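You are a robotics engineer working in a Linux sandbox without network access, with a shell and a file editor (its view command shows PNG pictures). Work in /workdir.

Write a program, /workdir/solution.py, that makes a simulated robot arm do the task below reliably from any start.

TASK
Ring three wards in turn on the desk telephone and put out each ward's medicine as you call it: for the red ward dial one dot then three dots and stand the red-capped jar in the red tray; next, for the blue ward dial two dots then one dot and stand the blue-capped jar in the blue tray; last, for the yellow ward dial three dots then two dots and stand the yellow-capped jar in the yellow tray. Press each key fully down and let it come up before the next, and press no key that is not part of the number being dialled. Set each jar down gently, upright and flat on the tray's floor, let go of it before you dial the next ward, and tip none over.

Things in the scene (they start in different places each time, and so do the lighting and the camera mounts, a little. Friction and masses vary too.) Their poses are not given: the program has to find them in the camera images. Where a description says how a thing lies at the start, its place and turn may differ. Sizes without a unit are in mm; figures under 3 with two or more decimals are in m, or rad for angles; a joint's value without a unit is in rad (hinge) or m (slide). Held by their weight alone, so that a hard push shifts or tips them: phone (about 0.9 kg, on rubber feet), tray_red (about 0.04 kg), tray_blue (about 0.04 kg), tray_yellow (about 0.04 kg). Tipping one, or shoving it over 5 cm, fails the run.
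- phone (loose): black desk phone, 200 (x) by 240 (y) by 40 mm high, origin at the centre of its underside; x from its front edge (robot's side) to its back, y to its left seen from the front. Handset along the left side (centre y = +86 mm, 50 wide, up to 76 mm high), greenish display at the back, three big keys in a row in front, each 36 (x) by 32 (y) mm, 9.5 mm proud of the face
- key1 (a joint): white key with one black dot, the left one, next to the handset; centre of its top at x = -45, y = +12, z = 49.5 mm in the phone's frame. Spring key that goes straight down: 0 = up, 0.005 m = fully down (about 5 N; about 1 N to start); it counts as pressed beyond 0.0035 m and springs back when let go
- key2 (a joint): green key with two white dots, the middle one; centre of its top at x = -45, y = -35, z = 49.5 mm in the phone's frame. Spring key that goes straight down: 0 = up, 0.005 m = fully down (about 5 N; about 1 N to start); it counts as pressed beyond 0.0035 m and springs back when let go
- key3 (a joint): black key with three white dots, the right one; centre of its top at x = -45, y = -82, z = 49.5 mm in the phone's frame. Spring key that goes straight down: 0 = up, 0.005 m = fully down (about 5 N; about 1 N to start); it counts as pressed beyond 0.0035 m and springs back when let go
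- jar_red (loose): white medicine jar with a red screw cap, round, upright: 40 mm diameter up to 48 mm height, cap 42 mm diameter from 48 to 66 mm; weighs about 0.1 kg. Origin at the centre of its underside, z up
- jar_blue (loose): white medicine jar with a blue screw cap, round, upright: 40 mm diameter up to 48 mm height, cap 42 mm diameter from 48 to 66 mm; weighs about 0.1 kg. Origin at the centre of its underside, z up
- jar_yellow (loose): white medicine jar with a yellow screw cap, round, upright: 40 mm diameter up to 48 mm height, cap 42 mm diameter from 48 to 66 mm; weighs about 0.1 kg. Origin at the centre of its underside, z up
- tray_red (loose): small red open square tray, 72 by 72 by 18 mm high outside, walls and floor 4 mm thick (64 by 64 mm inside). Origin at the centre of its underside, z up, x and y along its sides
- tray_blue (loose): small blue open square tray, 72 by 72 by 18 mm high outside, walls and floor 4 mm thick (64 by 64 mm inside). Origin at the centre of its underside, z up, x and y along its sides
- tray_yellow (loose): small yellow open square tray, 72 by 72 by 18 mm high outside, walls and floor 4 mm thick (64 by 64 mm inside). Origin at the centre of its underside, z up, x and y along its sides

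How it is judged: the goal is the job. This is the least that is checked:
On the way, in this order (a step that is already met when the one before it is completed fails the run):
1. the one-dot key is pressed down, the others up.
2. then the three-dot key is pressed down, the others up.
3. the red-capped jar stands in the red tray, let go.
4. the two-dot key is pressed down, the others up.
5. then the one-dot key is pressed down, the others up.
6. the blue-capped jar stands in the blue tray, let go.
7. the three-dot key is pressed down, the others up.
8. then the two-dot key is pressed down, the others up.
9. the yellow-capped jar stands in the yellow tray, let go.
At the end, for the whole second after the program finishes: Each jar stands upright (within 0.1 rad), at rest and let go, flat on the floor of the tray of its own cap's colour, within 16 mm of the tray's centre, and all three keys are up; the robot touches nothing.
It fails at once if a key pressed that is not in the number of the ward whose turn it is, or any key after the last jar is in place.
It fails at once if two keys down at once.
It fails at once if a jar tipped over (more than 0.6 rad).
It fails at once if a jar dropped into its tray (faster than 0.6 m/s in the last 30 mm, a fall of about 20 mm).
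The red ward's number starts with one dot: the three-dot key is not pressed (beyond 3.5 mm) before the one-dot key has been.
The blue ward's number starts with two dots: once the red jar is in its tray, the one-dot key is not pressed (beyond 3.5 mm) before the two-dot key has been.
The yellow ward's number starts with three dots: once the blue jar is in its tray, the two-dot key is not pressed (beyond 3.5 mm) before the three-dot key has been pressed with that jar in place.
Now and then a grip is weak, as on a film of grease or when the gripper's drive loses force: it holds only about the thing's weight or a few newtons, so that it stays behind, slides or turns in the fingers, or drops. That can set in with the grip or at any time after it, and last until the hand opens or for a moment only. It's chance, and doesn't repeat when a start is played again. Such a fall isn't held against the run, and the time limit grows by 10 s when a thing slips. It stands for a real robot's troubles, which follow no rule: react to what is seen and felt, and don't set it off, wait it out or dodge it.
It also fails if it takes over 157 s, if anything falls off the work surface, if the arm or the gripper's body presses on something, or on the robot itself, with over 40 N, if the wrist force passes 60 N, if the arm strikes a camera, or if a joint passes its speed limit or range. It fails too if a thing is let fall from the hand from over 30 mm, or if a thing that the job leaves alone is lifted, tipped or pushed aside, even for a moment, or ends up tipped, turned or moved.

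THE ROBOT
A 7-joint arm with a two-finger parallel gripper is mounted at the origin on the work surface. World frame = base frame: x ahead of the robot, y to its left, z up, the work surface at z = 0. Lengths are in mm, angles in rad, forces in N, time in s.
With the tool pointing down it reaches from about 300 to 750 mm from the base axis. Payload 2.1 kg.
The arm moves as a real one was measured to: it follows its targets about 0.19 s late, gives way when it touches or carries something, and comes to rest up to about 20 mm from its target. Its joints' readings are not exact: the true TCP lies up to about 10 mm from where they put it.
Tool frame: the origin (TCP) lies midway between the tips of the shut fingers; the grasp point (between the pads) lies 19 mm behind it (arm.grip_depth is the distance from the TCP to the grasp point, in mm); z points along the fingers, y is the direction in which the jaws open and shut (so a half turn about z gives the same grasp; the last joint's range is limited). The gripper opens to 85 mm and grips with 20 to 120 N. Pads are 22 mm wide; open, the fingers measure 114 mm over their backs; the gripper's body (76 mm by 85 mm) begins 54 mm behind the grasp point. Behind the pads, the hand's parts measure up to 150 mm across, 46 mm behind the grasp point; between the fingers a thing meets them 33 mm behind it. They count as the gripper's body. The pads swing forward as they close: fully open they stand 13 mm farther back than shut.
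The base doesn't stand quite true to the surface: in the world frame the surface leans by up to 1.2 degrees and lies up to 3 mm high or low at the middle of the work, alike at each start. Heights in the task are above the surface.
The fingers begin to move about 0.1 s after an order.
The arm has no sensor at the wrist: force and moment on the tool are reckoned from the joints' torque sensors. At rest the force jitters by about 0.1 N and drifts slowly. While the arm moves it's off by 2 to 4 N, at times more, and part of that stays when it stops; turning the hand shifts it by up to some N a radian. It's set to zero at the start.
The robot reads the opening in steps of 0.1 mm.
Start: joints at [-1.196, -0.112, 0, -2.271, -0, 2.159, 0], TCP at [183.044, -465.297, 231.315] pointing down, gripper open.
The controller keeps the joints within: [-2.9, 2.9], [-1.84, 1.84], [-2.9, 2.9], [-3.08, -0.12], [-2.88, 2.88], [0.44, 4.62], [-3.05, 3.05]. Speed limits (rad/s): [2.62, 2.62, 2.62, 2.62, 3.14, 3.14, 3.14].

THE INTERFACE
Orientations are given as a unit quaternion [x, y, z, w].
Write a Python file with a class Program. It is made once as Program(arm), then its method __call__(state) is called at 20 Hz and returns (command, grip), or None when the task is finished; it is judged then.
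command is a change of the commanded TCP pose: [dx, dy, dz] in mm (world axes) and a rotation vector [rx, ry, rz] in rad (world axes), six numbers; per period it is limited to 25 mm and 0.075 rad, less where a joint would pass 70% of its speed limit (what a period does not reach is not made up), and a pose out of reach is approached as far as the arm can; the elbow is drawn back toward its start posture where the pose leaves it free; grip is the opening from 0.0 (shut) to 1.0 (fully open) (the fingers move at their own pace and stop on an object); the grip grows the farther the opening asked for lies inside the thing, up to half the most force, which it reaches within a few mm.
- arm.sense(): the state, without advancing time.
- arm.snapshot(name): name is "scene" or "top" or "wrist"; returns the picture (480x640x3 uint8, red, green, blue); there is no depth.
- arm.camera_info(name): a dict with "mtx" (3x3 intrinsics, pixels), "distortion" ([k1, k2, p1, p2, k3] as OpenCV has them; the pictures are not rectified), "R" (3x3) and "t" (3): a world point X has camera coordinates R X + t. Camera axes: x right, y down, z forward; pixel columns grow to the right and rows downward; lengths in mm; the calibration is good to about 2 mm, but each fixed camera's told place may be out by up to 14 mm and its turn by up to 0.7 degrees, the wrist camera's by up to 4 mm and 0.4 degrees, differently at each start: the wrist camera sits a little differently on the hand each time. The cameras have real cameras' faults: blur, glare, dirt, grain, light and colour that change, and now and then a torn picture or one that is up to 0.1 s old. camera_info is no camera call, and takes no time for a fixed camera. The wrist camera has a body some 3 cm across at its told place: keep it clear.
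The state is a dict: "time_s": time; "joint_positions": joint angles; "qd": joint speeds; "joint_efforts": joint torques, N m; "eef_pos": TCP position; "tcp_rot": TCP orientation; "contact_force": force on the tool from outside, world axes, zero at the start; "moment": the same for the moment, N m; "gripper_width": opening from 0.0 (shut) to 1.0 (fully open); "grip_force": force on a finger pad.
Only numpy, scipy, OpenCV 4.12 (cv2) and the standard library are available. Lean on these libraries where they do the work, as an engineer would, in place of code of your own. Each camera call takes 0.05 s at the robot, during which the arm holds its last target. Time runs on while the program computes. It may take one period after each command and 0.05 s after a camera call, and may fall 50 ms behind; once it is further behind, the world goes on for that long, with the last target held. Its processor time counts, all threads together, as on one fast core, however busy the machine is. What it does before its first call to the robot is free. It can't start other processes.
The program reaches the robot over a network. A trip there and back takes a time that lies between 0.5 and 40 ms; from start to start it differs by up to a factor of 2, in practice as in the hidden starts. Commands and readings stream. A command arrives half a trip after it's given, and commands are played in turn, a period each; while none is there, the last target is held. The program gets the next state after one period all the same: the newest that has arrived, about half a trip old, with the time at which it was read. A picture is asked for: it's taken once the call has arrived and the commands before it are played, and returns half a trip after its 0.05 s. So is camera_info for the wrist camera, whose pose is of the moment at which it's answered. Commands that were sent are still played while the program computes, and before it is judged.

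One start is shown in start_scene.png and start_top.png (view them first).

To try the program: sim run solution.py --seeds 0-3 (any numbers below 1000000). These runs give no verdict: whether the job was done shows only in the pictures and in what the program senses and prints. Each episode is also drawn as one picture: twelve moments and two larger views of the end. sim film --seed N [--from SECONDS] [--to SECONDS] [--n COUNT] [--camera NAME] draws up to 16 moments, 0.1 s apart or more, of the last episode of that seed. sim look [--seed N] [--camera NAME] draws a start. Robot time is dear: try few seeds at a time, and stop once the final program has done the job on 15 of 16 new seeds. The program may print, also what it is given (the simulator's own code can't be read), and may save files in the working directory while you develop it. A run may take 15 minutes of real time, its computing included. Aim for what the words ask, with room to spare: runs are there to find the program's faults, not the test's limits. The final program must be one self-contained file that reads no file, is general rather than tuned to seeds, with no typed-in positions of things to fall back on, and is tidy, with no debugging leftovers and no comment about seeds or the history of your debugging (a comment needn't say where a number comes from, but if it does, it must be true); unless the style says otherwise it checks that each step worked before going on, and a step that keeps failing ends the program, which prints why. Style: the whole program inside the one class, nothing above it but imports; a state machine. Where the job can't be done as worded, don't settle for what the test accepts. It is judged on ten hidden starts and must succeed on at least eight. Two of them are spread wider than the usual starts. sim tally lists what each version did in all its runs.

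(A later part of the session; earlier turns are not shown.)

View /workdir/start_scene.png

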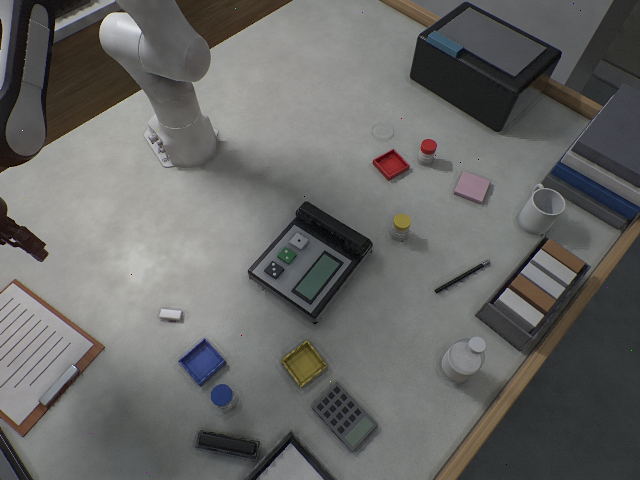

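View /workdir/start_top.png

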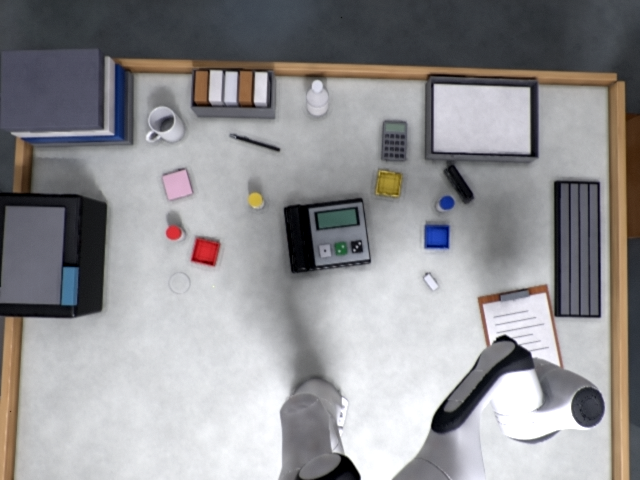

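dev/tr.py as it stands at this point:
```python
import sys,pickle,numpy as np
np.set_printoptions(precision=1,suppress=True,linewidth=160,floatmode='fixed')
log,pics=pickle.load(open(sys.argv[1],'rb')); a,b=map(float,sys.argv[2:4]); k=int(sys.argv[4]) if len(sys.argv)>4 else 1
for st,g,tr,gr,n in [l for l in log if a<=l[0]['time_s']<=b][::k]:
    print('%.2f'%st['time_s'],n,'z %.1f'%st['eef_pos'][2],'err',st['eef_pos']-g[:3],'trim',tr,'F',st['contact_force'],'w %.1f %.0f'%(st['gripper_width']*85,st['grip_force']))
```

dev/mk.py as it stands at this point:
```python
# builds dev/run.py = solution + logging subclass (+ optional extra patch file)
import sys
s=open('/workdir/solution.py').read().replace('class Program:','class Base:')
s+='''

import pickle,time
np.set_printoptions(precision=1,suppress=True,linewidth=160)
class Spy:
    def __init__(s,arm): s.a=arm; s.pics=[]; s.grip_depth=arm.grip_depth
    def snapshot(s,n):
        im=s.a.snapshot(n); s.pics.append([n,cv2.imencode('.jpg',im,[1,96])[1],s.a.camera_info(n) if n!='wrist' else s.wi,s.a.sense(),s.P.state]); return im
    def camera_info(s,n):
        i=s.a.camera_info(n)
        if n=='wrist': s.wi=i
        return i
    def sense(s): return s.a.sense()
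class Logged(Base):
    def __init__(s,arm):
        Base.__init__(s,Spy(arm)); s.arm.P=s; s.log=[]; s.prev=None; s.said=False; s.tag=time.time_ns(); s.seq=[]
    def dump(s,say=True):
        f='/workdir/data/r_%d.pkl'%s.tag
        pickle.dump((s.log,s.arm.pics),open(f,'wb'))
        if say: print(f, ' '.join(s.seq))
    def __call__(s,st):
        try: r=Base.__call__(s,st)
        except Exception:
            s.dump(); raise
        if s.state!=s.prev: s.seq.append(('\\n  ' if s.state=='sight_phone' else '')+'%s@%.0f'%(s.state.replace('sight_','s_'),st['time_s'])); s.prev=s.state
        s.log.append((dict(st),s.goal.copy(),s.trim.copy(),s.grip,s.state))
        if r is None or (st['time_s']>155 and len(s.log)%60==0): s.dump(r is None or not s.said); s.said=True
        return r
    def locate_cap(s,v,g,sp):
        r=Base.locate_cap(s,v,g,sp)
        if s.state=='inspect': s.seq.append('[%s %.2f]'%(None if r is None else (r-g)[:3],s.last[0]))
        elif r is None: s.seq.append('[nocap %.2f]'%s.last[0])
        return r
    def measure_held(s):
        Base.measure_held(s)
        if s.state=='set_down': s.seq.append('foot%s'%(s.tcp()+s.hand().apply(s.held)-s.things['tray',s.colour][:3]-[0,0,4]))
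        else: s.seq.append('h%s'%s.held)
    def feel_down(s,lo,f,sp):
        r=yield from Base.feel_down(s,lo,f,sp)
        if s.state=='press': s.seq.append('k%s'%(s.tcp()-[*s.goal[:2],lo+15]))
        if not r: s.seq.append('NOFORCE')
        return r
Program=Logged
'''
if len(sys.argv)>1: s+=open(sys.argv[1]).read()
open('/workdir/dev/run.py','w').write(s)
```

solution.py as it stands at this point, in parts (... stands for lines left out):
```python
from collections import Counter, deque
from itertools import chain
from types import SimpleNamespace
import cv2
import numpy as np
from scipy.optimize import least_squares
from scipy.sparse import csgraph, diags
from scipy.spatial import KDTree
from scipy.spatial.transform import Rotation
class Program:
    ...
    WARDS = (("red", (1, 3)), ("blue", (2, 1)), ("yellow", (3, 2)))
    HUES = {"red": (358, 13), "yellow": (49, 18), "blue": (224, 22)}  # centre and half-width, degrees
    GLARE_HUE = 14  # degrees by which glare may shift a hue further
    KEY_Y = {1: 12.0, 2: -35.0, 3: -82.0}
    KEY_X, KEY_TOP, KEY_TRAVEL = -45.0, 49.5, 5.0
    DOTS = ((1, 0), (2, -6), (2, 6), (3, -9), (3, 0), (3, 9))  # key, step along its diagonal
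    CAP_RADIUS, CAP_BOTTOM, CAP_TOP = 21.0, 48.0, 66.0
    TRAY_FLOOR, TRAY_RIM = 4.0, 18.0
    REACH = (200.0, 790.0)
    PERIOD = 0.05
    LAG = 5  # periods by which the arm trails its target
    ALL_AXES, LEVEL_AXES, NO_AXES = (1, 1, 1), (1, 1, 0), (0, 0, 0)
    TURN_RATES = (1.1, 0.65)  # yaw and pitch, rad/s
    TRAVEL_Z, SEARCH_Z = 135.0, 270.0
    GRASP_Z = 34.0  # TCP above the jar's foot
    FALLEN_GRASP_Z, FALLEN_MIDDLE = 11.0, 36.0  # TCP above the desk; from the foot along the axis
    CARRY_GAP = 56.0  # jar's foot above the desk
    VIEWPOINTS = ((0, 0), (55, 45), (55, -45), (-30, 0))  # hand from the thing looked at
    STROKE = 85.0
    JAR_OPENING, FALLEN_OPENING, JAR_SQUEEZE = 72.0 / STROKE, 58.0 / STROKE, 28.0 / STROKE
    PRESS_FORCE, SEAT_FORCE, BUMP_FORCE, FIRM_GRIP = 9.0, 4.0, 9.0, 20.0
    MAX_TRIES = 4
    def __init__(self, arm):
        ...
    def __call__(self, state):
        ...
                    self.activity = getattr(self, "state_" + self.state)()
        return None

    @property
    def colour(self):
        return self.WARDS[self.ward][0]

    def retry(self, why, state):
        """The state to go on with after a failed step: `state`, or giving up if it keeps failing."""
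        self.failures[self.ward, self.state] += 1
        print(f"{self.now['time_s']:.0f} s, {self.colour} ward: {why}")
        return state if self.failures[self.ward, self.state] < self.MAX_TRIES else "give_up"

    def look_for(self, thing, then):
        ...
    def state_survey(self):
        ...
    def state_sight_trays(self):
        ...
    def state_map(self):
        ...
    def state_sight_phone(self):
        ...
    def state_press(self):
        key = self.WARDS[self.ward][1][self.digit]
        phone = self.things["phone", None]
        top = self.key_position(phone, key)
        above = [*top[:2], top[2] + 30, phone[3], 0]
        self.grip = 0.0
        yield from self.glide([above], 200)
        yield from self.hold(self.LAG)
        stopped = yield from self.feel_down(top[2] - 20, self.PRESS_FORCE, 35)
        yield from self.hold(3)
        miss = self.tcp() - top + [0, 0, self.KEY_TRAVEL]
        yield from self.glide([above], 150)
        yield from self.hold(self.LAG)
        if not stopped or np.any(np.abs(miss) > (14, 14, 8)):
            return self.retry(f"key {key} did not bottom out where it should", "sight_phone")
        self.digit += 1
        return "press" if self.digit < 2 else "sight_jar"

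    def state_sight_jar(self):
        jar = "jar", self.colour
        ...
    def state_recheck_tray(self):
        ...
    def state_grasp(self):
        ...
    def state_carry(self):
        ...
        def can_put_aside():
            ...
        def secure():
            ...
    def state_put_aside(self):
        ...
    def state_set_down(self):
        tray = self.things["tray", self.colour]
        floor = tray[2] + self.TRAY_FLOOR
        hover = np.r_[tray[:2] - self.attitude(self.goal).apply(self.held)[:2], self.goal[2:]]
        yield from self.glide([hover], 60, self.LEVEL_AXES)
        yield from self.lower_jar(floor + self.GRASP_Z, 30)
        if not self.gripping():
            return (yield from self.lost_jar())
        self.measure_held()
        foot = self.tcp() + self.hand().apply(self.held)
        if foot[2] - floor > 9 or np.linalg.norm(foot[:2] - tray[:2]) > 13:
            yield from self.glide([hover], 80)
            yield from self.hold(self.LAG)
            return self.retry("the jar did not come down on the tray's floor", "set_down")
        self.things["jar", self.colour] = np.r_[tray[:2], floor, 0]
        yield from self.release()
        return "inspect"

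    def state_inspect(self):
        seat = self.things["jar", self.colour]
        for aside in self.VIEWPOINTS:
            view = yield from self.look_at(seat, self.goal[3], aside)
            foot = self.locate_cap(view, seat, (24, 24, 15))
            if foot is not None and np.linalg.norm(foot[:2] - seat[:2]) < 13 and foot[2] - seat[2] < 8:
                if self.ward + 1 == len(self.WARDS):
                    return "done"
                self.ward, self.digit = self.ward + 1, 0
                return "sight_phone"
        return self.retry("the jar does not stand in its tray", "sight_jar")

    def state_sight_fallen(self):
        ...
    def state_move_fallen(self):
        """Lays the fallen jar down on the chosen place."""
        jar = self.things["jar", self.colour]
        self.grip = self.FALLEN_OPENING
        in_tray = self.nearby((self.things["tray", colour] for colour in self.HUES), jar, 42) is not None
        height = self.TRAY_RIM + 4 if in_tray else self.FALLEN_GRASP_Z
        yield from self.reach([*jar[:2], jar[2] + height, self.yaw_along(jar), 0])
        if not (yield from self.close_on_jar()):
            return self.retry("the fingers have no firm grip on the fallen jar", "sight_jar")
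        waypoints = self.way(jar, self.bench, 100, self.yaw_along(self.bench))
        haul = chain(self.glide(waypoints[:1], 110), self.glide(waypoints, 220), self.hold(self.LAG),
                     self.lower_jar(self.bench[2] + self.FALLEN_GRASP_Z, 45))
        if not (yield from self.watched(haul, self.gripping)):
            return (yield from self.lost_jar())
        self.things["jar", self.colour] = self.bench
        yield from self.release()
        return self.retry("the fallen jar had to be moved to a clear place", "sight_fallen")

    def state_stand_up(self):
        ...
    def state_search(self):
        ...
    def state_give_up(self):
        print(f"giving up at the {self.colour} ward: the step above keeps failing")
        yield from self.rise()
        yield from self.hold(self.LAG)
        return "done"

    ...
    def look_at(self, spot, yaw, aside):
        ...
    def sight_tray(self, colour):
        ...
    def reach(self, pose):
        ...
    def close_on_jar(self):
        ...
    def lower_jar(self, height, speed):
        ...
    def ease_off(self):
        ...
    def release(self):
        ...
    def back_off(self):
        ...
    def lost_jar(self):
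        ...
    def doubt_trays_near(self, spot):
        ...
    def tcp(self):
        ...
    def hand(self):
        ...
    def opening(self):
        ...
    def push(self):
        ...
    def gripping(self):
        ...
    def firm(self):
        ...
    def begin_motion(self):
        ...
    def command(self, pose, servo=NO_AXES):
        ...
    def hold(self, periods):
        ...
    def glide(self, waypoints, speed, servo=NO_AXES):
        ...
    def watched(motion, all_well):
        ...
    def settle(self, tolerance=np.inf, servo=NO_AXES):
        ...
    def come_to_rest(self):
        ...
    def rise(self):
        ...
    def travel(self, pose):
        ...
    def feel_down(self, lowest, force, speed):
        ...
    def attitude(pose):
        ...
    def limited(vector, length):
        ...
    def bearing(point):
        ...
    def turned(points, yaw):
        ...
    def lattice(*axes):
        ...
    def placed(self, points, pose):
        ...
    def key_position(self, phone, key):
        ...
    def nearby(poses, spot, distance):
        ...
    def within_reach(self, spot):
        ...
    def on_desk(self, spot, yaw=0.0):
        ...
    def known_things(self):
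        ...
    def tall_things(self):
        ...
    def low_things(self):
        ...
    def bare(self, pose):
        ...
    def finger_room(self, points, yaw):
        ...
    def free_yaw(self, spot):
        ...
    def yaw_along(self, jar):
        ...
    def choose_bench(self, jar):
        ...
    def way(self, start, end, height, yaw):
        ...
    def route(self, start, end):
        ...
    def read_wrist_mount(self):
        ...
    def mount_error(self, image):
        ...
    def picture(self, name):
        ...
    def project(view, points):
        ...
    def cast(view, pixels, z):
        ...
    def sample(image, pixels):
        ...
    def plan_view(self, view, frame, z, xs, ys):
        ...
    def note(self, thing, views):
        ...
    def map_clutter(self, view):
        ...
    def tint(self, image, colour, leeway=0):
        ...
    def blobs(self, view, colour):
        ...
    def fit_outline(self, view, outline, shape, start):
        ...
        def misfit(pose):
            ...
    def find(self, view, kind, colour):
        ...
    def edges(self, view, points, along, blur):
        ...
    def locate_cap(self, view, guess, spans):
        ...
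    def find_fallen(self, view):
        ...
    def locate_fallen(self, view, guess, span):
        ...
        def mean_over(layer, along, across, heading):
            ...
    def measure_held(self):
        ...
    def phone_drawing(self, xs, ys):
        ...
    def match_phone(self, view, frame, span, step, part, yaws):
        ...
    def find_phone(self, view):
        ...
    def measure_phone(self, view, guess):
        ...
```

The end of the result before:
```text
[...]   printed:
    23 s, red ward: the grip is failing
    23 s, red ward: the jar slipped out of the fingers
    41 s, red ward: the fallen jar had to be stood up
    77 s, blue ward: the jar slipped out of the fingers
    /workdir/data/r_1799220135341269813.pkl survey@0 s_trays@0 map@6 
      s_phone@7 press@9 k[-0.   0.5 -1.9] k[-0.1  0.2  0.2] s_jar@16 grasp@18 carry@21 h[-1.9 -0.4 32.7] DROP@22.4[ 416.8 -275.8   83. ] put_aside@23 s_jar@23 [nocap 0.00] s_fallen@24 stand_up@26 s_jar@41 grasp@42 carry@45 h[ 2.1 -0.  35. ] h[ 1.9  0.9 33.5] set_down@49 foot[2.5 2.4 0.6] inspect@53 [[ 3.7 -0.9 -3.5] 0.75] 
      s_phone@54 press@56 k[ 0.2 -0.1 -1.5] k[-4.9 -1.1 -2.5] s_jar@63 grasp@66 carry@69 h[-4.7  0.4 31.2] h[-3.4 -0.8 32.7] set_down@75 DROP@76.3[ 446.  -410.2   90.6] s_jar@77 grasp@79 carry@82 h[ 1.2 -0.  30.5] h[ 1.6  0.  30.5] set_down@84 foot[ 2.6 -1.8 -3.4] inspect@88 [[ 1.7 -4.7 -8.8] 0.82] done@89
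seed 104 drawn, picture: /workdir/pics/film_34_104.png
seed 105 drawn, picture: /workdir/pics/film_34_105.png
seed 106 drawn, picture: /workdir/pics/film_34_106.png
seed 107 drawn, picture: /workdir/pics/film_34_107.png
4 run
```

```bash
cd /workdir; python3 - <<'E'
import pickle,glob,numpy as np
for f in sorted(glob.glob('data/r_*'))[-4:]:
    log,_=pickle.load(open(f,'rb')); F=np.array([l[0]['contact_force'] for l in log]); d=np.linalg.norm(F[10:]-F[:-10],axis=1); last=-9
    print(f)
    for i in np.where(d>9)[0]+10:
        if log[i][4]!='press' and log[i][0]['time_s']-last>2: last=log[i][0]['time_s']; print('  ',round(last,1),log[i][4],(F[i+2]-F[i-10]).round(1),log[i][0]['eef_pos'].round())
E
python3 dev/tr.py data/r_1799220135367618692.pkl 26 31 3
```

View /workdir/pics/film_34_106.png

```text
data/r_1799220135341269813.pkl
   37.1 stand_up [-0.6  0.8  5.1] [ 342. -268.   34.]
data/r_1799220135342459353.pkl
   41.4 move_fallen [-0.8 -0.9  5.4] [429. 362.   2.]
   71.6 set_down [0.  0.7 4.8] [ 449. -516.   51.]
   105.4 set_down [0.3 0.6 1.4] [445. 504.  24.]
data/r_1799220135367618692.pkl
   36.6 move_fallen [-3.8  4.5 15.3] [ 272. -263.    5.]
   45.3 stand_up [  1.   -2.7 -10. ] [ 278. -262.   24.]
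   50.3 stand_up [-2.5  2.2  4.8] [ 274. -257.   36.]
   65.2 set_down [-3.3 -1.8 12.5] [438. 235.  33.]
data/r_1799220135378081001.pkl
   32.9 move_fallen [ 0.8 -0.5 -2.4] [ 542. -258.   17.]
   39.2 move_fallen [-1.2  2.3  9.9] [ 356. -129.   21.]
   91.9 set_down [-2.  -1.2  1.2] [544. 223.  61.]
26.26 move_fallen z 131.9 err [ 1.5 -2.2 -3.1] trim [0.1 0.5 0.0] F [-3.2 -1.2  0.5] w 85.0 0
26.41 move_fallen z 131.9 err [19.8 -4.7 -3.1] trim [0.2 1.3 0.0] F [-3.3 -1.2  0.2] w 74.0 0
26.56 move_fallen z 129.7 err [46.7 -8.5 -5.3] trim [0.2 1.8 0.0] F [-2.0 -1.8  1.1] w 58.1 0
26.71 move_fallen z 125.1 err [ 59.0 -11.4  -9.9] trim [0.2 2.5 0.0] F [-2.8 -2.6 -1.9] w 58.0 0
26.86 move_fallen z 129.2 err [45.0 -9.5 -5.8] trim [0.2 4.8 0.0] F [-2.6 -2.1 -1.6] w 58.0 0
27.01 move_fallen z 131.0 err [22.0 -4.1  1.4] trim [-1.4  6.8  0.0] F [-4.1 -1.8 -1.2] w 58.0 0
27.16 move_fallen z 130.1 err [ 9.6 -0.7 15.1] trim [-3.7  7.4  0.0] F [-1.7 -1.8 -0.0] w 58.0 0
27.31 move_fallen z 121.2 err [ 4.0  1.6 21.2] trim [-5.8  7.1  0.0] F [-2.1 -2.4  3.1] w 58.0 0
27.46 move_fallen z 106.7 err [-1.4  3.9 21.7] trim [-5.9  5.8  0.0] F [-2.3 -2.4  1.2] w 58.0 0
27.61 move_fallen z 93.5 err [-5.7  5.0 23.5] trim [-4.2  4.0  0.0] F [-3.5 -0.5  2.9] w 58.0 0
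27.76 move_fallen z 80.0 err [-6.9  4.9 23.2] trim [-1.8  2.0  0.0] F [-3.1 -0.9  0.9] w 58.0 0
27.91 move_fallen z 65.2 err [-6.8  4.3 11.1] trim [0.5 0.3 0.0] F [-2.5 -0.6  1.7] w 58.0 0
28.06 move_fallen z 53.0 err [-7.5  3.9  2.8] trim [ 2.8 -1.2  0.0] F [-3.1 -1.3  0.2] w 58.0 0
28.21 move_fallen z 49.4 err [-6.8  3.1  6.7] trim [ 5.2 -2.6  0.0] F [-2.8  0.0  0.6] w 58.0 0
28.36 move_fallen z 47.5 err [-4.6  1.8 12.2] trim [ 7.2 -3.5  0.0] F [-2.6 -1.7  1.1] w 58.0 0
28.51 move_fallen z 41.5 err [-2.7  0.8 13.7] trim [ 8.5 -3.9  0.0] F [-2.2 -2.7  2.8] w 58.0 0
28.66 move_fallen z 33.0 err [-1.1  0.1 12.5] trim [ 9.1 -4.0  0.0] F [-2.6 -1.3  2.8] w 58.0 0
28.81 move_fallen z 24.5 err [ 0.1 -0.3  6.5] trim [ 9.3 -3.9  0.0] F [-2.5 -1.2  2.2] w 58.0 0
28.96 move_fallen z 17.9 err [ 0.8 -0.5 -0.1] trim [ 9.3 -3.9  0.0] F [-2.2 -2.7  0.8] w 58.0 0
29.11 move_fallen z 15.9 err [ 1.4 -0.6 -2.1] trim [ 9.3 -3.9  0.0] F [-1.3 -0.7  1.2] w 58.0 0
29.26 move_fallen z 16.7 err [ 2.3 -1.0 -1.3] trim [ 9.3 -3.9  0.0] F [-1.8 -0.3  0.7] w 53.3 0
29.41 move_fallen z 19.0 err [ 5.2 -0.0  0.9] trim [ 9.3 -3.9  0.0] F [-2.4 -0.8  0.2] w 38.8 60
29.56 move_fallen z 18.7 err [ 5.1 -0.2  0.7] trim [ 9.3 -3.9  0.0] F [-3.1 -0.3  1.1] w 38.8 60
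29.71 move_fallen z 18.7 err [ 5.1 -0.2 -5.3] trim [ 3.2 -1.3  0.0] F [-3.0 -0.3  1.8] w 38.8 60
29.86 move_fallen z 18.7 err [  5.1  -0.2 -21.3] trim [ 1.1 -0.5  0.0] F [-2.8 -0.4  1.7] w 38.8 60
30.01 move_fallen z 21.0 err [  5.8  -1.2 -35.5] trim [ 0.4 -0.2  0.0] F [-3.0 -2.5 -1.8] w 38.8 60
30.16 move_fallen z 32.3 err [  9.7  -3.3 -40.7] trim [ 0.1 -0.1  0.0] F [-2.4 -2.2 -1.5] w 38.8 60
30.31 move_fallen z 50.1 err [ 11.8  -4.0 -39.4] trim [ 0.0 -0.0  0.0] F [-1.9 -2.5 -0.9] w 38.8 60
30.46 move_fallen z 69.2 err [ 12.1  -3.8 -34.9] trim [ 0.0 -0.0  0.0] F [-1.9 -0.6  0.3] w 38.8 60
30.61 move_fallen z 86.5 err [ 11.4  -3.4 -20.6] trim [ 0.0 -0.0  0.0] F [-2.8 -1.9  1.5] w 38.8 60
30.76 move_fallen z 98.3 err [15.3  1.4 -8.7] trim [ 0.0 -0.0  0.0] F [-2.2 -2.3 -0.2] w 38.8 60
30.91 move_fallen z 100.6 err [32.7 19.9 -6.2] trim [ 0.0 -0.0  0.0] F [-2.3 -1.5 -1.0] w 38.8 60
```

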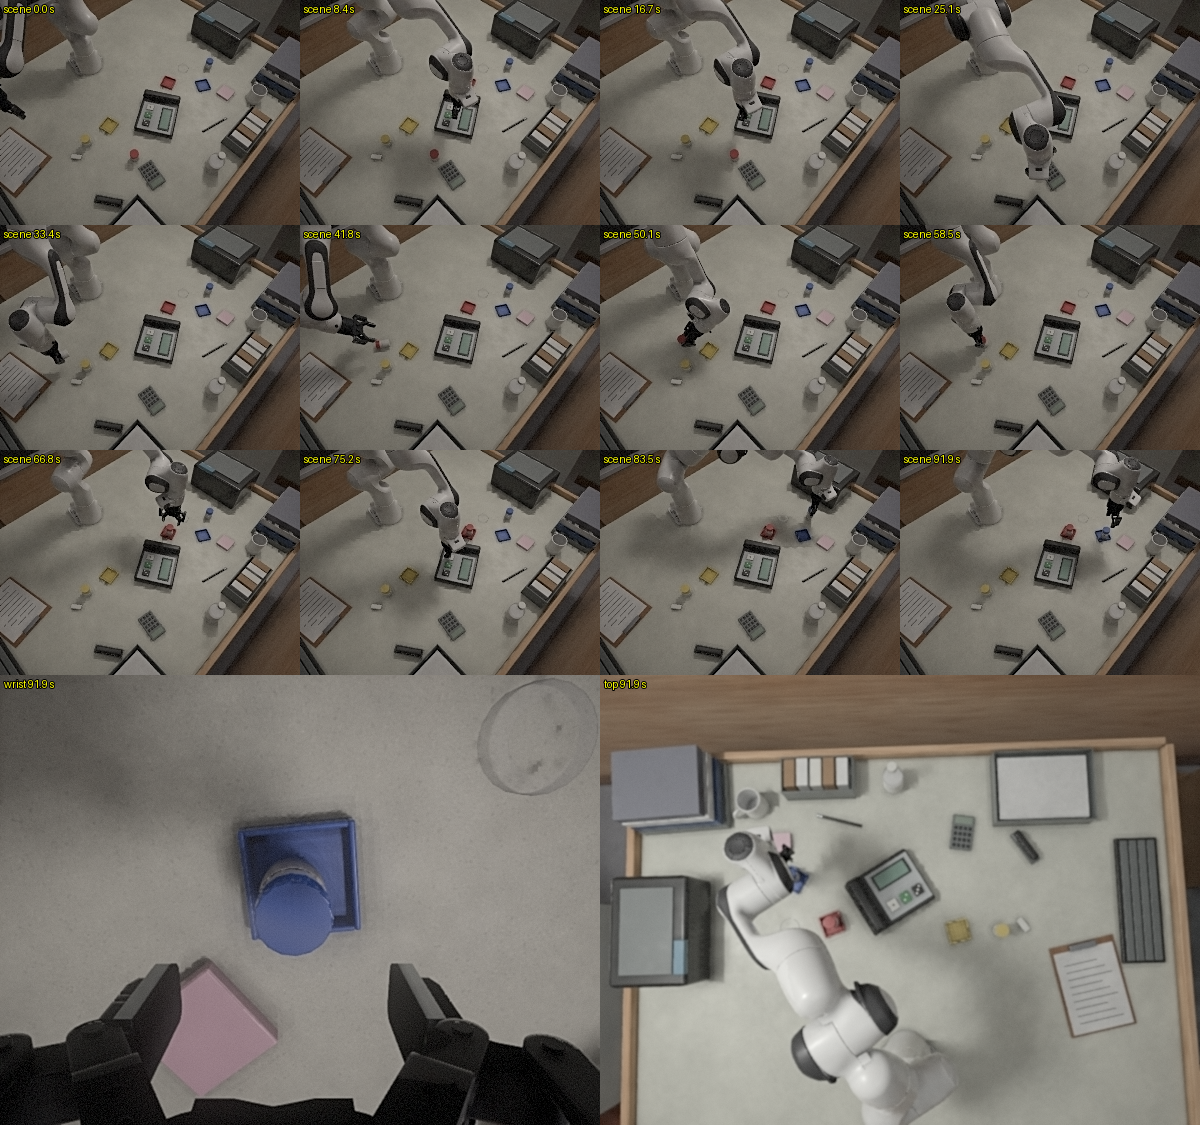

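```bash
cd /workdir; python3 dev/tr.py data/r_1799220135367618692.pkl 34.2 37.3 2; python3 dev/tr.py data/r_1799220135367618692.pkl 43.5 46 3;  python3 dev/tr.py data/r_1799220135367618692.pkl 64.3 65.8 2
```

```text
34.21 move_fallen z 98.6 err [1.4 1.5 0.0] trim [-0.4 -0.4  0.0] F [ 2.0 -0.3  1.5] w 38.8 60
34.31 move_fallen z 98.8 err [1.0 0.9 4.8] trim [-0.7 -0.6  0.0] F [ 2.9 -1.3  1.0] w 38.8 60
34.41 move_fallen z 98.1 err [0.6 0.5 8.5] trim [-0.9 -0.8  0.0] F [ 2.7 -1.3 -0.1] w 38.8 60
34.51 move_fallen z 96.4 err [-0.2  0.7 11.3] trim [-0.9 -0.9  0.0] F [ 2.2 -1.1 -0.0] w 38.8 60
34.61 move_fallen z 93.5 err [-1.2  1.1 12.9] trim [-0.7 -1.2  0.0] F [ 2.8 -1.3  0.3] w 38.8 60
34.71 move_fallen z 89.6 err [-1.8  1.3 13.6] trim [-0.2 -1.5  0.0] F [ 1.8 -1.4 -0.1] w 38.8 60
34.81 move_fallen z 85.2 err [-2.1  1.1 13.6] trim [ 0.3 -1.8  0.0] F [ 1.8 -1.1  1.0] w 38.8 60
34.91 move_fallen z 80.6 err [-2.1  0.7 13.5] trim [ 0.9 -2.1  0.0] F [ 2.3 -1.5  1.2] w 38.8 60
35.01 move_fallen z 75.9 err [-1.9  0.2 13.3] trim [ 1.4 -2.1  0.0] F [ 1.8 -1.3  1.6] w 38.8 60
35.11 move_fallen z 71.2 err [-1.8 -0.1 13.1] trim [ 1.8 -2.1  0.0] F [ 2.0 -0.5  0.4] w 38.8 60
35.21 move_fallen z 66.5 err [-1.6 -0.3 13.0] trim [ 2.3 -2.1  0.0] F [ 1.4 -3.2  0.6] w 38.8 60
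35.31 move_fallen z 62.0 err [-1.4 -0.5 12.9] trim [ 2.7 -1.9  0.0] F [ 1.2 -1.5  1.1] w 38.8 60
35.41 move_fallen z 57.5 err [-1.3 -0.5 12.9] trim [ 3.0 -1.8  0.0] F [ 2.3 -1.0  0.9] w 38.8 60
35.51 move_fallen z 53.0 err [-1.2 -0.6 12.9] trim [ 3.3 -1.6  0.0] F [ 2.1 -0.6  0.9] w 38.8 60
35.61 move_fallen z 48.5 err [-1.1 -0.5 12.9] trim [ 3.6 -1.5  0.0] F [ 2.8  0.2 -0.1] w 38.8 60
35.71 move_fallen z 44.0 err [-1.0 -0.3 13.0] trim [ 3.9 -1.4  0.0] F [ 1.9 -0.5 -0.1] w 38.8 60
35.81 move_fallen z 39.5 err [-0.9 -0.0 13.0] trim [ 4.1 -1.4  0.0] F [ 2.4 -1.4  0.8] w 38.8 60
35.91 move_fallen z 35.0 err [-0.8  0.3 13.0] trim [ 4.3 -1.4  0.0] F [ 2.3 -0.2  1.9] w 38.8 60
36.01 move_fallen z 30.5 err [-0.8  0.6 13.0] trim [ 4.5 -1.6  0.0] F [ 1.7 -1.9 -0.2] w 38.8 60
36.11 move_fallen z 26.0 err [-0.9  1.0 13.0] trim [ 4.8 -1.8  0.0] F [ 2.7 -0.8 -1.3] w 38.8 60
36.21 move_fallen z 21.5 err [-1.1  1.3 13.0] trim [ 5.0 -2.1  0.0] F [ 2.1 -0.8  0.8] w 38.8 60
36.31 move_fallen z 17.1 err [-1.4  1.6 13.0] trim [ 5.4 -2.5  0.0] F [ 2.5 -1.2  1.2] w 38.8 60
36.41 move_fallen z 12.7 err [-1.7  1.8 13.1] trim [ 5.8 -3.0  0.0] F [ 1.9 -1.2 -0.7] w 38.8 60
36.51 move_fallen z 8.4 err [-1.5  1.7 13.3] trim [ 6.2 -3.4  0.0] F [ 2.5 -1.5  0.9] w 38.8 60
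36.61 move_fallen z 5.0 err [-0.8  1.1 14.5] trim [ 6.4 -3.6  0.0] F [-11.8  10.0  37.2] w 38.8 87
36.71 move_fallen z 5.2 err [-1.2  1.3 10.1] trim [ 6.4 -3.6  0.0] F [-1.0  3.7 14.0] w 38.8 70
36.81 move_fallen z 5.2 err [-1.1  1.3  0.9] trim [ 6.4 -3.6  0.0] F [-1.9  4.2 16.5] w 38.8 72
36.91 move_fallen z 5.3 err [-1.1  1.3  1.0] trim [ 6.4 -3.6  0.0] F [-1.9  3.6 14.1] w 38.8 70
37.01 move_fallen z 5.3 err [-1.1  1.2  1.1] trim [ 6.4 -3.6  0.0] F [-2.0  3.6 11.7] w 38.8 69
37.11 move_fallen z 5.3 err [-1.1  1.3  1.1] trim [ 6.4 -3.6  0.0] F [-1.8  3.7 11.7] w 38.8 69
37.21 move_fallen z 5.2 err [-1.0  1.2  1.0] trim [ 6.4 -3.6  0.0] F [ 2.8 -0.3  1.4] w 43.5 0
43.50 stand_up z 47.0 err [ 0.4 -1.4 13.2] trim [ 5.8 -5.8  0.0] F [ 1.4 -2.1  3.6] w 72.1 0
43.65 stand_up z 41.8 err [ 0.8 -1.8 15.5] trim [ 5.5 -5.1  0.0] F [ 0.9 -3.2  5.2] w 72.1 0
43.80 stand_up z 34.6 err [ 0.5 -1.1 15.8] trim [ 5.3 -4.5  0.0] F [ 2.3 -1.8  4.0] w 72.1 0
43.95 stand_up z 26.7 err [ 0.0 -0.3 12.5] trim [ 5.2 -4.3  0.0] F [ 1.6 -2.7  3.3] w 72.1 0
44.10 stand_up z 19.5 err [-0.4  0.3  5.5] trim [ 5.2 -4.3  0.0] F [ 2.2 -2.0  2.4] w 72.1 0
44.25 stand_up z 15.8 err [-0.2  0.5  1.7] trim [ 5.2 -4.3  0.0] F [ 2.0 -2.9  2.7] w 72.1 0
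44.40 stand_up z 15.4 err [ 0.6 -0.1  1.4] trim [ 5.2 -4.3  0.0] F [ 2.4 -3.0  2.3] w 72.1 0
44.55 stand_up z 15.8 err [ 1.5 -0.7  1.7] trim [ 5.2 -4.3  0.0] F [ 2.0 -2.2  2.4] w 53.0 0
44.70 stand_up z 16.3 err [ 2.1 -1.1  2.3] trim [ 5.2 -4.3  0.0] F [ 0.7 -1.7  3.1] w 39.0 60
44.85 stand_up z 16.8 err [ 2.8 -1.4  0.5] trim [ 2.6 -2.1  0.0] F [-0.3 -1.7  7.6] w 38.8 54
45.00 stand_up z 17.2 err [  3.1  -1.6 -13.3] trim [ 0.9 -0.7  0.0] F [ 0.8 -1.0  6.1] w 39.4 32
45.15 stand_up z 18.3 err [  3.4  -2.6 -28.7] trim [ 0.3 -0.2  0.0] F [ 2.1 -0.7  1.3] w 38.6 60
45.30 stand_up z 23.7 err [  4.0  -6.0 -39.9] trim [ 0.1 -0.1  0.0] F [ 0.9 -1.9 -0.0] w 38.6 60
45.45 stand_up z 37.9 err [  4.9  -8.3 -38.6] trim [ 0.0 -0.0  0.0] F [ 0.7 -0.6  0.7] w 38.6 60
45.60 stand_up z 55.6 err [  5.4  -9.6 -22.4] trim [ 0.0 -0.0  0.0] F [ 1.9 -2.8  2.0] w 38.6 60
45.75 stand_up z 67.7 err [  5.5 -10.2 -10.4] trim [ 0.0 -0.0  0.0] F [ 1.8 -3.0  0.9] w 38.6 60
45.90 stand_up z 71.0 err [ 4.2 -7.7 -7.0] trim [ 0.0 -0.0  0.0] F [ 1.7 -2.0  1.1] w 38.6 60
64.30 set_down z 54.0 err [-0.0  0.1  7.3] trim [8.9 3.9 0.0] F [-0.1 -0.5  0.5] w 39.9 60
64.40 set_down z 50.9 err [0.3 0.3 7.2] trim [8.9 3.8 0.0] F [-0.9 -0.3  0.1] w 39.9 60
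64.50 set_down z 47.8 err [0.5 0.3 7.1] trim [8.7 3.7 0.0] F [-0.7 -0.4  0.1] w 39.9 60
64.60 set_down z 44.8 err [0.6 0.3 7.1] trim [8.6 3.7 0.0] F [-0.0 -0.2  0.7] w 39.9 60
64.70 set_down z 41.9 err [0.5 0.3 7.2] trim [8.4 3.6 0.0] F [-0.8 -0.4 -0.1] w 39.9 60
64.80 set_down z 38.9 err [0.5 0.2 7.2] trim [8.3 3.5 0.0] F [-1.1 -0.3  0.5] w 39.9 60
64.90 set_down z 36.0 err [0.4 0.1 7.3] trim [8.2 3.5 0.0] F [-1.5 -0.3  0.5] w 39.9 60
65.00 set_down z 33.0 err [0.3 0.0 7.3] trim [8.1 3.5 0.0] F [-1.1 -1.1  1.1] w 39.9 60
65.10 set_down z 32.8 err [ 0.7  0.6 10.1] trim [8.0 3.4 0.0] F [-2.9 -2.0  6.1] w 39.9 60
65.20 set_down z 32.8 err [0.7 0.7 7.0] trim [8.0 3.4 0.0] F [-3.6 -2.3 10.1] w 39.9 61
65.30 set_down z 32.7 err [0.7 0.8 0.9] trim [8.0 3.4 0.0] F [-4.1 -2.3 12.4] w 39.9 61
65.40 set_down z 32.9 err [1.1 0.9 1.1] trim [8.0 3.4 0.0] F [-2.8 -2.2  6.6] w 39.9 60
65.50 set_down z 33.0 err [1.4 0.7 1.2] trim [8.0 3.4 0.0] F [-2.0 -1.5  4.2] w 39.9 60
65.67 set_down z 33.0 err [1.6 0.6 1.2] trim [8.0 3.4 0.0] F [-1.3 -1.4  3.9] w 39.9 60
65.77 set_down z 32.9 err [1.7 0.5 1.1] trim [8.0 3.4 0.0] F [-0.5 -1.6  2.4] w 44.6 0
```

```bash
cd /workdir; python3 - <<'E'
import re
s=open('solution.py').read()
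def rep(a,b,n=1):
    global s
    assert s.count(a)==n,(a,s.count(a)); s=s.replace(a,b)
s=re.sub(r"\n +self\.last = .*","",s)
rep('''        haul = chain(self.glide(waypoints[:1], 110), self.glide(waypoints, 220), self.hold(self.LAG),
                     self.lower_jar(self.bench[2] + self.FALLEN_GRASP_Z, 45))
''','''        haul = chain(self.glide(waypoints[:1], 110), self.glide(waypoints, 220),
                     self.glide(waypoints[-1:] - [0, 0, 50, 0, 0], 100), self.hold(self.LAG),
                     self.lower_jar(self.bench[2] + self.FALLEN_GRASP_Z, 25))
''')
rep("if foot[2] - floor > 9 or","if foot[2] - floor > 7 or")
rep('''        if not stopped or np.any(np.abs(miss) > (14, 14, 8)):
            return self.retry(f"key {key} did not bottom out where it should", "sight_phone")
''','''        if not stopped or np.any(np.abs(miss) > (14, 14, 8)):
            return self.retry(f"key {key} did not bottom out where it should", "sight_phone")
        if self.tcp()[2] < top[2] + 8:
            yield from self.settle(10, self.ALL_AXES)
        if self.tcp()[2] < top[2] + 8:
            return self.retry(f"the fingers do not come off key {key}", "give_up")
''')
rep('''        if self.tcp()[2] < top[2] + 8:
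            yield from self.settle(10, self.ALL_AXES)
''','')
rep('''        yield from self.glide([above], 150)
        yield from self.hold(self.LAG)
''','''        yield from self.glide([above], 150)
        yield from self.settle(16, self.ALL_AXES)
''')
rep('''            if foot is not None and np.linalg.norm(foot[:2] - seat[:2]) < 13 and foot[2] - seat[2] < 8:
''','''            off_centre = np.inf if foot is None else np.linalg.norm(foot[:2] - seat[:2])
            if off_centre < 13 and foot[2] - seat[2] < 8:
                self.say(f"dialled, and the jar stands {off_centre:.0f} mm from its tray's centre")
''')
rep('''        print(f"{self.now['time_s']:.0f} s, {self.colour} ward: {why}")
''','''        self.say(why)
''')
rep('''    def retry(self''','''    def say(self, news):
        print(f"{self.now['time_s']:.0f} s, {self.colour} ward: {news}")

    def retry(self''')
rep('''print(f"giving up at the {self.colour} ward: the step above keeps failing")''','''self.say("giving up, as that step keeps failing")''')
open('solution.py','w').write(s)
m=open('dev/mk.py').read().replace("' %.2f]'","").replace("'[%s %.2f]'%(None if r is None else (r-g)[:3],s.last[0])","'[%s]'%(None if r is None else (r-g)[:3],)").replace("'[nocap %.2f]'%s.last[0]","'[nocap]'")
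open('dev/mk.py','w').write(m)
E
cat > dev/blind.py <<'E'

class Program(Logged):
    """fixed cameras find nothing; one ward only"""
    def __init__(s,arm): Logged.__init__(s,arm); s.WARDS=s.WARDS[:1]
    def note(s,thing,views): return Logged.note(s,thing,(v for v in views if v.close))
E
python3 dev/mk.py dev/blind.py; sim run dev/run.py --seeds 108; awk 'length>120' solution.py; sed -n 1,420p solution.py
```

```text
seed 108: ran (79.6 s, 2.04 s of it while the program computed)
  peaks (forces smoothed over 0.04 s; joint_speed as a share of its limit): {'wrist_N': 2.12, 'joint_speed': 0.27}
  printed:
    54 s, red ward: no camera shows the blue jar
    62 s, red ward: no camera shows the blue jar
    70 s, red ward: no camera shows the blue jar
    78 s, red ward: no camera shows the blue jar
    78 s, red ward: giving up, as that step keeps failing
    /workdir/data/r_1799220281384278928.pkl survey@0 search@0 s_trays@21 search@28 give_up@78 done@78
seed 108 drawn, picture: /workdir/pics/film_35_108.png
1 run
from collections import Counter, deque
from itertools import chain
from types import SimpleNamespace

import cv2
import numpy as np
from scipy.optimize import least_squares
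from scipy.sparse import csgraph, diags
from scipy.spatial import KDTree
from scipy.spatial.transform import Rotation


class Program:
    """Dials three wards and stands each ward's jar in its tray.

    A state machine: each state_* method is a generator that yields one command a period and
    returns the name of the next state. The usual way is

        survey, sight_trays, map, and for each ward:
        sight_phone, press (twice), sight_jar, grasp, carry, set_down, inspect.

    A weak grip leads to put_aside; a jar that has fallen over to sight_fallen, move_fallen and
    stand_up; a missing thing to search; a step that keeps failing to give_up.
    The fixed cameras give a rough map; every press, grasp and set-down is aimed with the wrist
    camera and checked by force, opening or picture.
    Lengths are in mm. A hand pose is [x, y, z, yaw, pitch], pitch being about the jaw axis.
    A thing's pose is [x, y, z, yaw]; a fallen jar's is the desk under its middle and its cap's heading.
    """

    WARDS = (("red", (1, 3)), ("blue", (2, 1)), ("yellow", (3, 2)))
    HUES = {"red": (358, 13), "yellow": (49, 18), "blue": (224, 22)}  # centre and half-width, degrees
    GLARE_HUE = 14  # degrees by which glare may shift a hue further
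    KEY_Y = {1: 12.0, 2: -35.0, 3: -82.0}
    KEY_X, KEY_TOP, KEY_TRAVEL = -45.0, 49.5, 5.0
    DOTS = ((1, 0), (2, -6), (2, 6), (3, -9), (3, 0), (3, 9))  # key, step along its diagonal
    CAP_RADIUS, CAP_BOTTOM, CAP_TOP = 21.0, 48.0, 66.0
    TRAY_FLOOR, TRAY_RIM = 4.0, 18.0
    REACH = (200.0, 790.0)

    PERIOD = 0.05
    LAG = 5  # periods by which the arm trails its target
    ALL_AXES, LEVEL_AXES, NO_AXES = (1, 1, 1), (1, 1, 0), (0, 0, 0)
    TURN_RATES = (1.1, 0.65)  # yaw and pitch, rad/s
    TRAVEL_Z, SEARCH_Z = 135.0, 270.0
    GRASP_Z = 34.0  # TCP above the jar's foot
    FALLEN_GRASP_Z, FALLEN_MIDDLE = 11.0, 36.0  # TCP above the desk; from the foot along the axis
    CARRY_GAP = 56.0  # jar's foot above the desk
    VIEWPOINTS = ((0, 0), (55, 45), (55, -45), (-30, 0))  # hand from the thing looked at
    STROKE = 85.0
    JAR_OPENING, FALLEN_OPENING, JAR_SQUEEZE = 72.0 / STROKE, 58.0 / STROKE, 28.0 / STROKE
    PRESS_FORCE, SEAT_FORCE, BUMP_FORCE, FIRM_GRIP = 9.0, 4.0, 9.0, 20.0
    MAX_TRIES = 4

    def __init__(self, arm):
        cv2.setNumThreads(1)
        self.arm = arm
        turn = np.linspace(0, 2 * np.pi, 32, endpoint=False)
        self.compass = np.c_[np.cos(turn), np.sin(turn)]
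        self.shapes = {
            "jar": np.array([(*way, z) for z in (self.CAP_BOTTOM, self.CAP_TOP)
                             for way in self.CAP_RADIUS * self.compass]),
            "tray": np.array([(x, y, z) for x in (-35.8, 35.8) for y in (-35.8, 35.8) for z in (1, 17.5)]),
        }
        self.things = {}
        self.unsure_trays = set(self.HUES)
        self.false_leads = []
        self.views = []
        self.clutter = self.dark_clutter = None
        self.wanted = self.after_search = None
        self.held = self.bench = None
        self.ward = self.digit = 0
        self.failures = Counter()
        self.grip = 1.0
        self.now = arm.sense()
        self.begin_motion()
        self.read_wrist_mount()
        self.state = "survey"
        self.activity = self.state_survey()

    def __call__(self, state):
        self.now = state
        while self.state != "done":
            try:
                return next(self.activity)
            except StopIteration as stop:
                self.state = stop.value
                if self.state != "done":
                    self.activity = getattr(self, "state_" + self.state)()
        return None

    @property
    def colour(self):
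        return self.WARDS[self.ward][0]

    def say(self, news):
        print(f"{self.now['time_s']:.0f} s, {self.colour} ward: {news}")

    def retry(self, why, state):
        """The state to go on with after a failed step: `state`, or giving up if it keeps failing."""
        self.failures[self.ward, self.state] += 1
        self.say(why)
        return state if self.failures[self.ward, self.state] < self.MAX_TRIES else "give_up"

    def look_for(self, thing, then):
        """Sets up a search for a thing, after which the work goes on in state `then`."""
        self.wanted, self.after_search = thing, then
        if thing in self.things:
            self.false_leads.append(self.things[thing][:2])
        return "search"

    # ---------------------------------------------------------------- states

    def state_survey(self):
        """Finds the trays roughly. The wrist picture serves to calibrate that camera's mount."""
        self.picture("wrist")
        self.views = [self.picture(name) for name in ("top", "scene")]
        for colour in self.HUES:
            self.note(("tray", colour), self.views)
        yield from self.hold(1)
        return "sight_trays"

    def state_sight_trays(self):
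        """Measures the trays from close by, now that no jar in the hand hides them."""
        trays = [("tray", colour) for colour in self.HUES if colour in self.unsure_trays]
        for tray in trays:
            if tray not in self.things:
                return self.look_for(tray, "sight_trays")
        for tray in sorted(trays, key=lambda thing: self.things[thing][1]):
            if not (yield from self.sight_tray(tray[1])):
                return self.retry(f"the {tray[1]} tray is not where expected", self.look_for(tray, "sight_trays"))
        return "map"

    def state_map(self):
        """Lines the first pictures up with the measured trays and maps everything else in them."""
        for view in self.views:
            shifts = [self.things["tray", colour][:2] - pose[:2]
                      for colour in self.HUES for pose in self.find(view, "tray", colour)[:1]]
            shifts = [shift for shift in shifts if np.linalg.norm(shift) < 60]
            view.place[:2] += np.mean(shifts or [np.zeros(2)], axis=0)
        for thing in [("phone", None)] + [("jar", colour) for colour in self.HUES]:
            if thing not in self.things and not self.note(thing, self.views):
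                return self.look_for(thing, "map")
        self.map_clutter(self.views[0])
        yield from self.hold(1)
        return "sight_phone"

    def state_sight_phone(self):
        phone = self.things["phone", None]
        keys = self.key_position(phone, 2)
        self.grip = 1.0
        for aside in ((45, 0), (75, 50), (75, -50), (10, 0)):
            yield from self.travel([*(keys[:2] + self.turned(aside, phone[3])), self.TRAVEL_Z, phone[3], 0])
            found = self.measure_phone(self.picture("wrist"), phone)
            if found is not None:
                self.things["phone", None] = found
                return "press"
        return self.retry("the keys cannot be made out", self.look_for(("phone", None), "sight_phone"))

    def state_press(self):
        key = self.WARDS[self.ward][1][self.digit]
        phone = self.things["phone", None]
        top = self.key_position(phone, key)
        above = [*top[:2], top[2] + 30, phone[3], 0]
        self.grip = 0.0
        yield from self.glide([above], 200)
        yield from self.hold(self.LAG)
        stopped = yield from self.feel_down(top[2] - 20, self.PRESS_FORCE, 35)
        yield from self.hold(3)
        miss = self.tcp() - top + [0, 0, self.KEY_TRAVEL]
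        yield from self.glide([above], 150)
        yield from self.settle(16, self.ALL_AXES)
        if not stopped or np.any(np.abs(miss) > (14, 14, 8)):
            return self.retry(f"key {key} did not bottom out where it should", "sight_phone")
        if self.tcp()[2] < top[2] + 8:
            return self.retry(f"the fingers do not come off key {key}", "give_up")
        self.digit += 1
        return "press" if self.digit < 2 else "sight_jar"

    def state_sight_jar(self):
        jar = "jar", self.colour
        guess = self.things[jar]
        may_have_fallen = any(ward == self.ward for ward, _ in self.failures)
        yield from self.rise()
        self.grip = 1.0
        yaw = self.free_yaw(guess)
        for aside in self.VIEWPOINTS:
            view = yield from self.look_at(guess, yaw, aside)
            found = self.nearby(self.find(view, *jar), guess, 160)
            if found is None:
                found = self.locate_cap(view, guess, (36, 36, 12))
            if found is not None:
                self.things[jar] = found
                if np.linalg.norm(found[:2] - guess[:2]) > 30:
                    return self.retry("the jar has moved", "sight_jar")
                if self.colour in self.unsure_trays:
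                    return "recheck_tray"
                return "grasp"
            if may_have_fallen:
                found = self.nearby([self.locate_fallen(view, guess, 110), *self.find_fallen(view)], guess, 160)
            if found is not None:
                self.things[jar] = found
                return "sight_fallen"
        return self.retry("the jar is not where expected", self.look_for(jar, "sight_jar"))

    def state_recheck_tray(self):
        """Measures a tray again that a falling jar may have pushed, unless the jar stands in it."""
        jar, tray = self.things["jar", self.colour], self.things["tray", self.colour]
        if np.linalg.norm(jar[:2] - tray[:2]) > 30:
            yield from self.sight_tray(self.colour)
        self.unsure_trays.discard(self.colour)
        return "sight_jar"

    def state_grasp(self):
        jar = self.things["jar", self.colour]
        self.grip = self.JAR_OPENING
        if not (yield from self.reach([*jar[:2], jar[2] + self.GRASP_Z, self.goal[3], 0])):
            return self.retry("the fingers bumped into something", "sight_jar")
        if not (yield from self.close_on_jar()):
            return self.retry("the fingers have no firm grip on the jar", "sight_jar")
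        self.held = self.hand().inv().apply(jar[:3] - self.tcp())
        return "carry"

    def state_carry(self):
        """Carries the jar low and over bare desk, so that a slip does little harm."""
        tray = self.things["tray", self.colour]
        waypoints = self.way(self.things["jar", self.colour], tray, self.GRASP_Z + self.CARRY_GAP, self.free_yaw(tray))

        def can_put_aside():
            return np.linalg.norm(self.goal[:2] - waypoints[0, :2]) < 4 or self.bare(self.goal)

        def secure():
            return self.gripping() and (self.firm() or not can_put_aside())

        for leg, speed in ((waypoints[:1], 110), (waypoints, 220)):
            arrived = yield from self.watched(chain(self.glide(leg, speed), self.hold(self.LAG)), secure)
            if not self.gripping():
                return (yield from self.lost_jar())
            if arrived:
                self.measure_held()
            if not arrived or (self.held[2] > self.GRASP_Z + 12 and can_put_aside()):
                return self.retry("the grip is failing", "put_aside")
        return "set_down"

    def state_put_aside(self):
        """Stands the jar on the desk right below, to take a fresh grip."""
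        foot = self.on_desk(self.goal)
        yield self.command(np.r_[self.goal[:2], min(self.goal[2], self.tcp()[2] + 5), self.goal[3:]])
        yield from self.lower_jar(foot[2] + self.GRASP_Z, 45)
        if not self.gripping():
            return (yield from self.lost_jar())
        self.things["jar", self.colour] = foot
        yield from self.release()
        return "sight_jar"

    def state_set_down(self):
        tray = self.things["tray", self.colour]
        floor = tray[2] + self.TRAY_FLOOR
        hover = np.r_[tray[:2] - self.attitude(self.goal).apply(self.held)[:2], self.goal[2:]]
        yield from self.glide([hover], 60, self.LEVEL_AXES)
        yield from self.lower_jar(floor + self.GRASP_Z, 30)
        if not self.gripping():
            return (yield from self.lost_jar())
        self.measure_held()
        foot = self.tcp() + self.hand().apply(self.held)
        if foot[2] - floor > 7 or np.linalg.norm(foot[:2] - tray[:2]) > 13:
            yield from self.glide([hover], 80)
            yield from self.hold(self.LAG)
            return self.retry("the jar did not come down on the tray's floor", "set_down")
        self.things["jar", self.colour] = np.r_[tray[:2], floor, 0]
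        yield from self.release()
        return "inspect"

    def state_inspect(self):
        seat = self.things["jar", self.colour]
        for aside in self.VIEWPOINTS:
            view = yield from self.look_at(seat, self.goal[3], aside)
            foot = self.locate_cap(view, seat, (24, 24, 15))
            off_centre = np.inf if foot is None else np.linalg.norm(foot[:2] - seat[:2])
            if off_centre < 13 and foot[2] - seat[2] < 8:
                self.say(f"dialled, and the jar stands {off_centre:.0f} mm from its tray's centre")
                if self.ward + 1 == len(self.WARDS):
                    return "done"
                self.ward, self.digit = self.ward + 1, 0
                return "sight_phone"
        return self.retry("the jar does not stand in its tray", "sight_jar")

    def state_sight_fallen(self):
        """Measures a jar that lies on its side, and picks a place with room to stand it up."""
        guess = self.things["jar", self.colour]
        for aside in ((65, 0), (65, 35), (65, -35)):
            view = yield from self.look_at(guess, self.yaw_along(guess), aside)
            upright = self.nearby(self.find(view, "jar", self.colour), guess, 80)
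            if upright is not None:
                self.things["jar", self.colour] = upright
                return self.retry("the jar has not fallen over after all", "sight_jar")
            jar = self.locate_fallen(view, guess, 50)
            if jar is not None:
                self.things["jar", self.colour] = jar
                self.doubt_trays_near(jar)
                self.bench = self.choose_bench(jar)
                return "stand_up" if np.array_equal(self.bench, jar) else "move_fallen"
        return self.retry("the fallen jar cannot be made out", self.look_for(("jar", self.colour), "sight_jar"))

    def state_move_fallen(self):
        """Lays the fallen jar down on the chosen place."""
        jar = self.things["jar", self.colour]
        self.grip = self.FALLEN_OPENING
        in_tray = self.nearby((self.things["tray", colour] for colour in self.HUES), jar, 42) is not None
        height = self.TRAY_RIM + 4 if in_tray else self.FALLEN_GRASP_Z
        yield from self.reach([*jar[:2], jar[2] + height, self.yaw_along(jar), 0])
        if not (yield from self.close_on_jar()):
            return self.retry("the fingers have no firm grip on the fallen jar", "sight_jar")
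        waypoints = self.way(jar, self.bench, 100, self.yaw_along(self.bench))
        haul = chain(self.glide(waypoints[:1], 110), self.glide(waypoints, 220),
                     self.glide(waypoints[-1:] - [0, 0, 50, 0, 0], 100), self.hold(self.LAG),
                     self.lower_jar(self.bench[2] + self.FALLEN_GRASP_Z, 25))
        if not (yield from self.watched(haul, self.gripping)):
            return (yield from self.lost_jar())
        self.things["jar", self.colour] = self.bench
        yield from self.release()
        return self.retry("the fallen jar had to be moved to a clear place", "sight_fallen")

    def state_stand_up(self):
        """Grips the fallen jar leaning over its cap, turns it a quarter turn and stands it on the desk."""
        jar = self.things["jar", self.colour]
        yaw = self.yaw_along(jar)
        lean = np.sign(np.cos(yaw - jar[3])) * np.pi / 4
        depth = self.CAP_RADIUS - self.FALLEN_GRASP_Z
        spot = jar[:2] - self.turned((depth, 0), jar[3])
        self.grip = self.JAR_OPENING
        yield from self.glide([[*spot, self.TRAVEL_Z, yaw, lean]], 200)
        yield from self.come_to_rest()
        yield from self.reach([*spot, jar[2] + self.FALLEN_GRASP_Z, yaw, lean])
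        if not (yield from self.close_on_jar()):
            yield from self.back_off()
            return self.retry("the fingers have no firm grip on the fallen jar", "sight_jar")
        aloft = jar[2] + 75
        turn = chain(self.glide([[*spot, aloft, yaw, lean]], 110), self.glide([[*spot, aloft, yaw, -lean]], 110),
                     self.come_to_rest(), self.lower_jar(jar[2] + self.FALLEN_MIDDLE - depth, 30))
        if not (yield from self.watched(turn, self.gripping)):
            return (yield from self.lost_jar())
        self.things["jar", self.colour] = self.on_desk(spot - self.turned((depth, 0), jar[3]))
        yield from self.release()
        yield from self.back_off()
        return self.retry("the fallen jar had to be stood up", "sight_jar")

    def state_search(self):
        """Looks for the wanted thing with all cameras: from here, then from stops across the desk."""
        yield from self.rise()
        self.grip = 1.0
        here = self.bearing(self.goal)
        stops = [np.r_[self.goal[:2], self.SEARCH_Z, self.goal[3], 0]]
        stops += [[*self.turned((520, 0), way), self.SEARCH_Z, way, 0]
                  for way in sorted((-0.9, -0.3, 0.3, 0.9), key=lambda way: way * np.sign(-here))]
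        for stop in stops:
            yield from self.travel(stop)
            if self.note(self.wanted, (self.picture(name) for name in ("wrist", "top", "scene"))):
                return self.after_search
        self.false_leads.clear()
        kind, colour = self.wanted
        return self.retry(f"no camera shows the {colour or 'desk'} {kind}", "search")

    def state_give_up(self):
        self.say("giving up, as that step keeps failing")
        yield from self.rise()
        yield from self.hold(self.LAG)
        return "done"

    # ---------------------------------------------------------------- handling

    def look_at(self, spot, yaw, aside):
        """Takes a wrist picture with the hand above `spot`, moved `aside` in its own axes."""
        yield from self.travel([*(spot[:2] + self.turned(aside, yaw)), self.TRAVEL_Z, yaw, 0])
        return self.picture("wrist")

    def sight_tray(self, colour):
        """Measures a tray near its mapped place, trying further viewpoints against glare."""
        guess = self.things["tray", colour]
        for aside in self.VIEWPOINTS:
            view = yield from self.look_at(guess, self.bearing(guess), aside)
            found = self.nearby(self.find(view, "tray", colour), guess, 70)
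            if found is not None:
                self.things["tray", colour] = found
                self.unsure_trays.discard(colour)
                return True
        return False

    def reach(self, pose):
        """Moves over `pose` and down to it, slowly at the end; False if the fingers bump on the way."""
        over, near = (np.r_[pose[:2], z, pose[3:]] for z in (self.goal[2], pose[2] + 36))
        yield from self.glide([over], 200, self.LEVEL_AXES)
        rest = self.push()
        descent = chain(self.glide([near], 100, self.LEVEL_AXES), self.glide([pose], 50, self.LEVEL_AXES),
                        self.settle((3, 3, 5), self.ALL_AXES))
        if (yield from self.watched(descent, lambda: self.push() - rest < self.BUMP_FORCE)):
            return True
        yield from self.ease_off()
        return False

    def close_on_jar(self):
        """Closes the fingers; opens them again and returns False unless they hold a jar firmly."""
        self.grip = self.JAR_SQUEEZE
        yield from self.hold(10)
        if self.gripping() and self.firm():
            return True
        yield from self.release()
        return False

    def lower_jar(self, height, speed):
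        """Lowers the held jar until it is felt to touch, which is due with the TCP at `height`."""
        yield from self.watched(self.feel_down(height - 12, self.SEAT_FORCE, speed), self.gripping)
        if self.gripping():
            yield from self.ease_off()

    def ease_off(self):
        """Takes the load off the fingers, so that the hand does not lurch when they move."""
        for z in np.linspace(self.goal[2], self.tcp()[2] - 1, 4):
            yield self.command(np.r_[self.goal[:2], z, self.goal[3:]])
        yield from self.hold(4)
```

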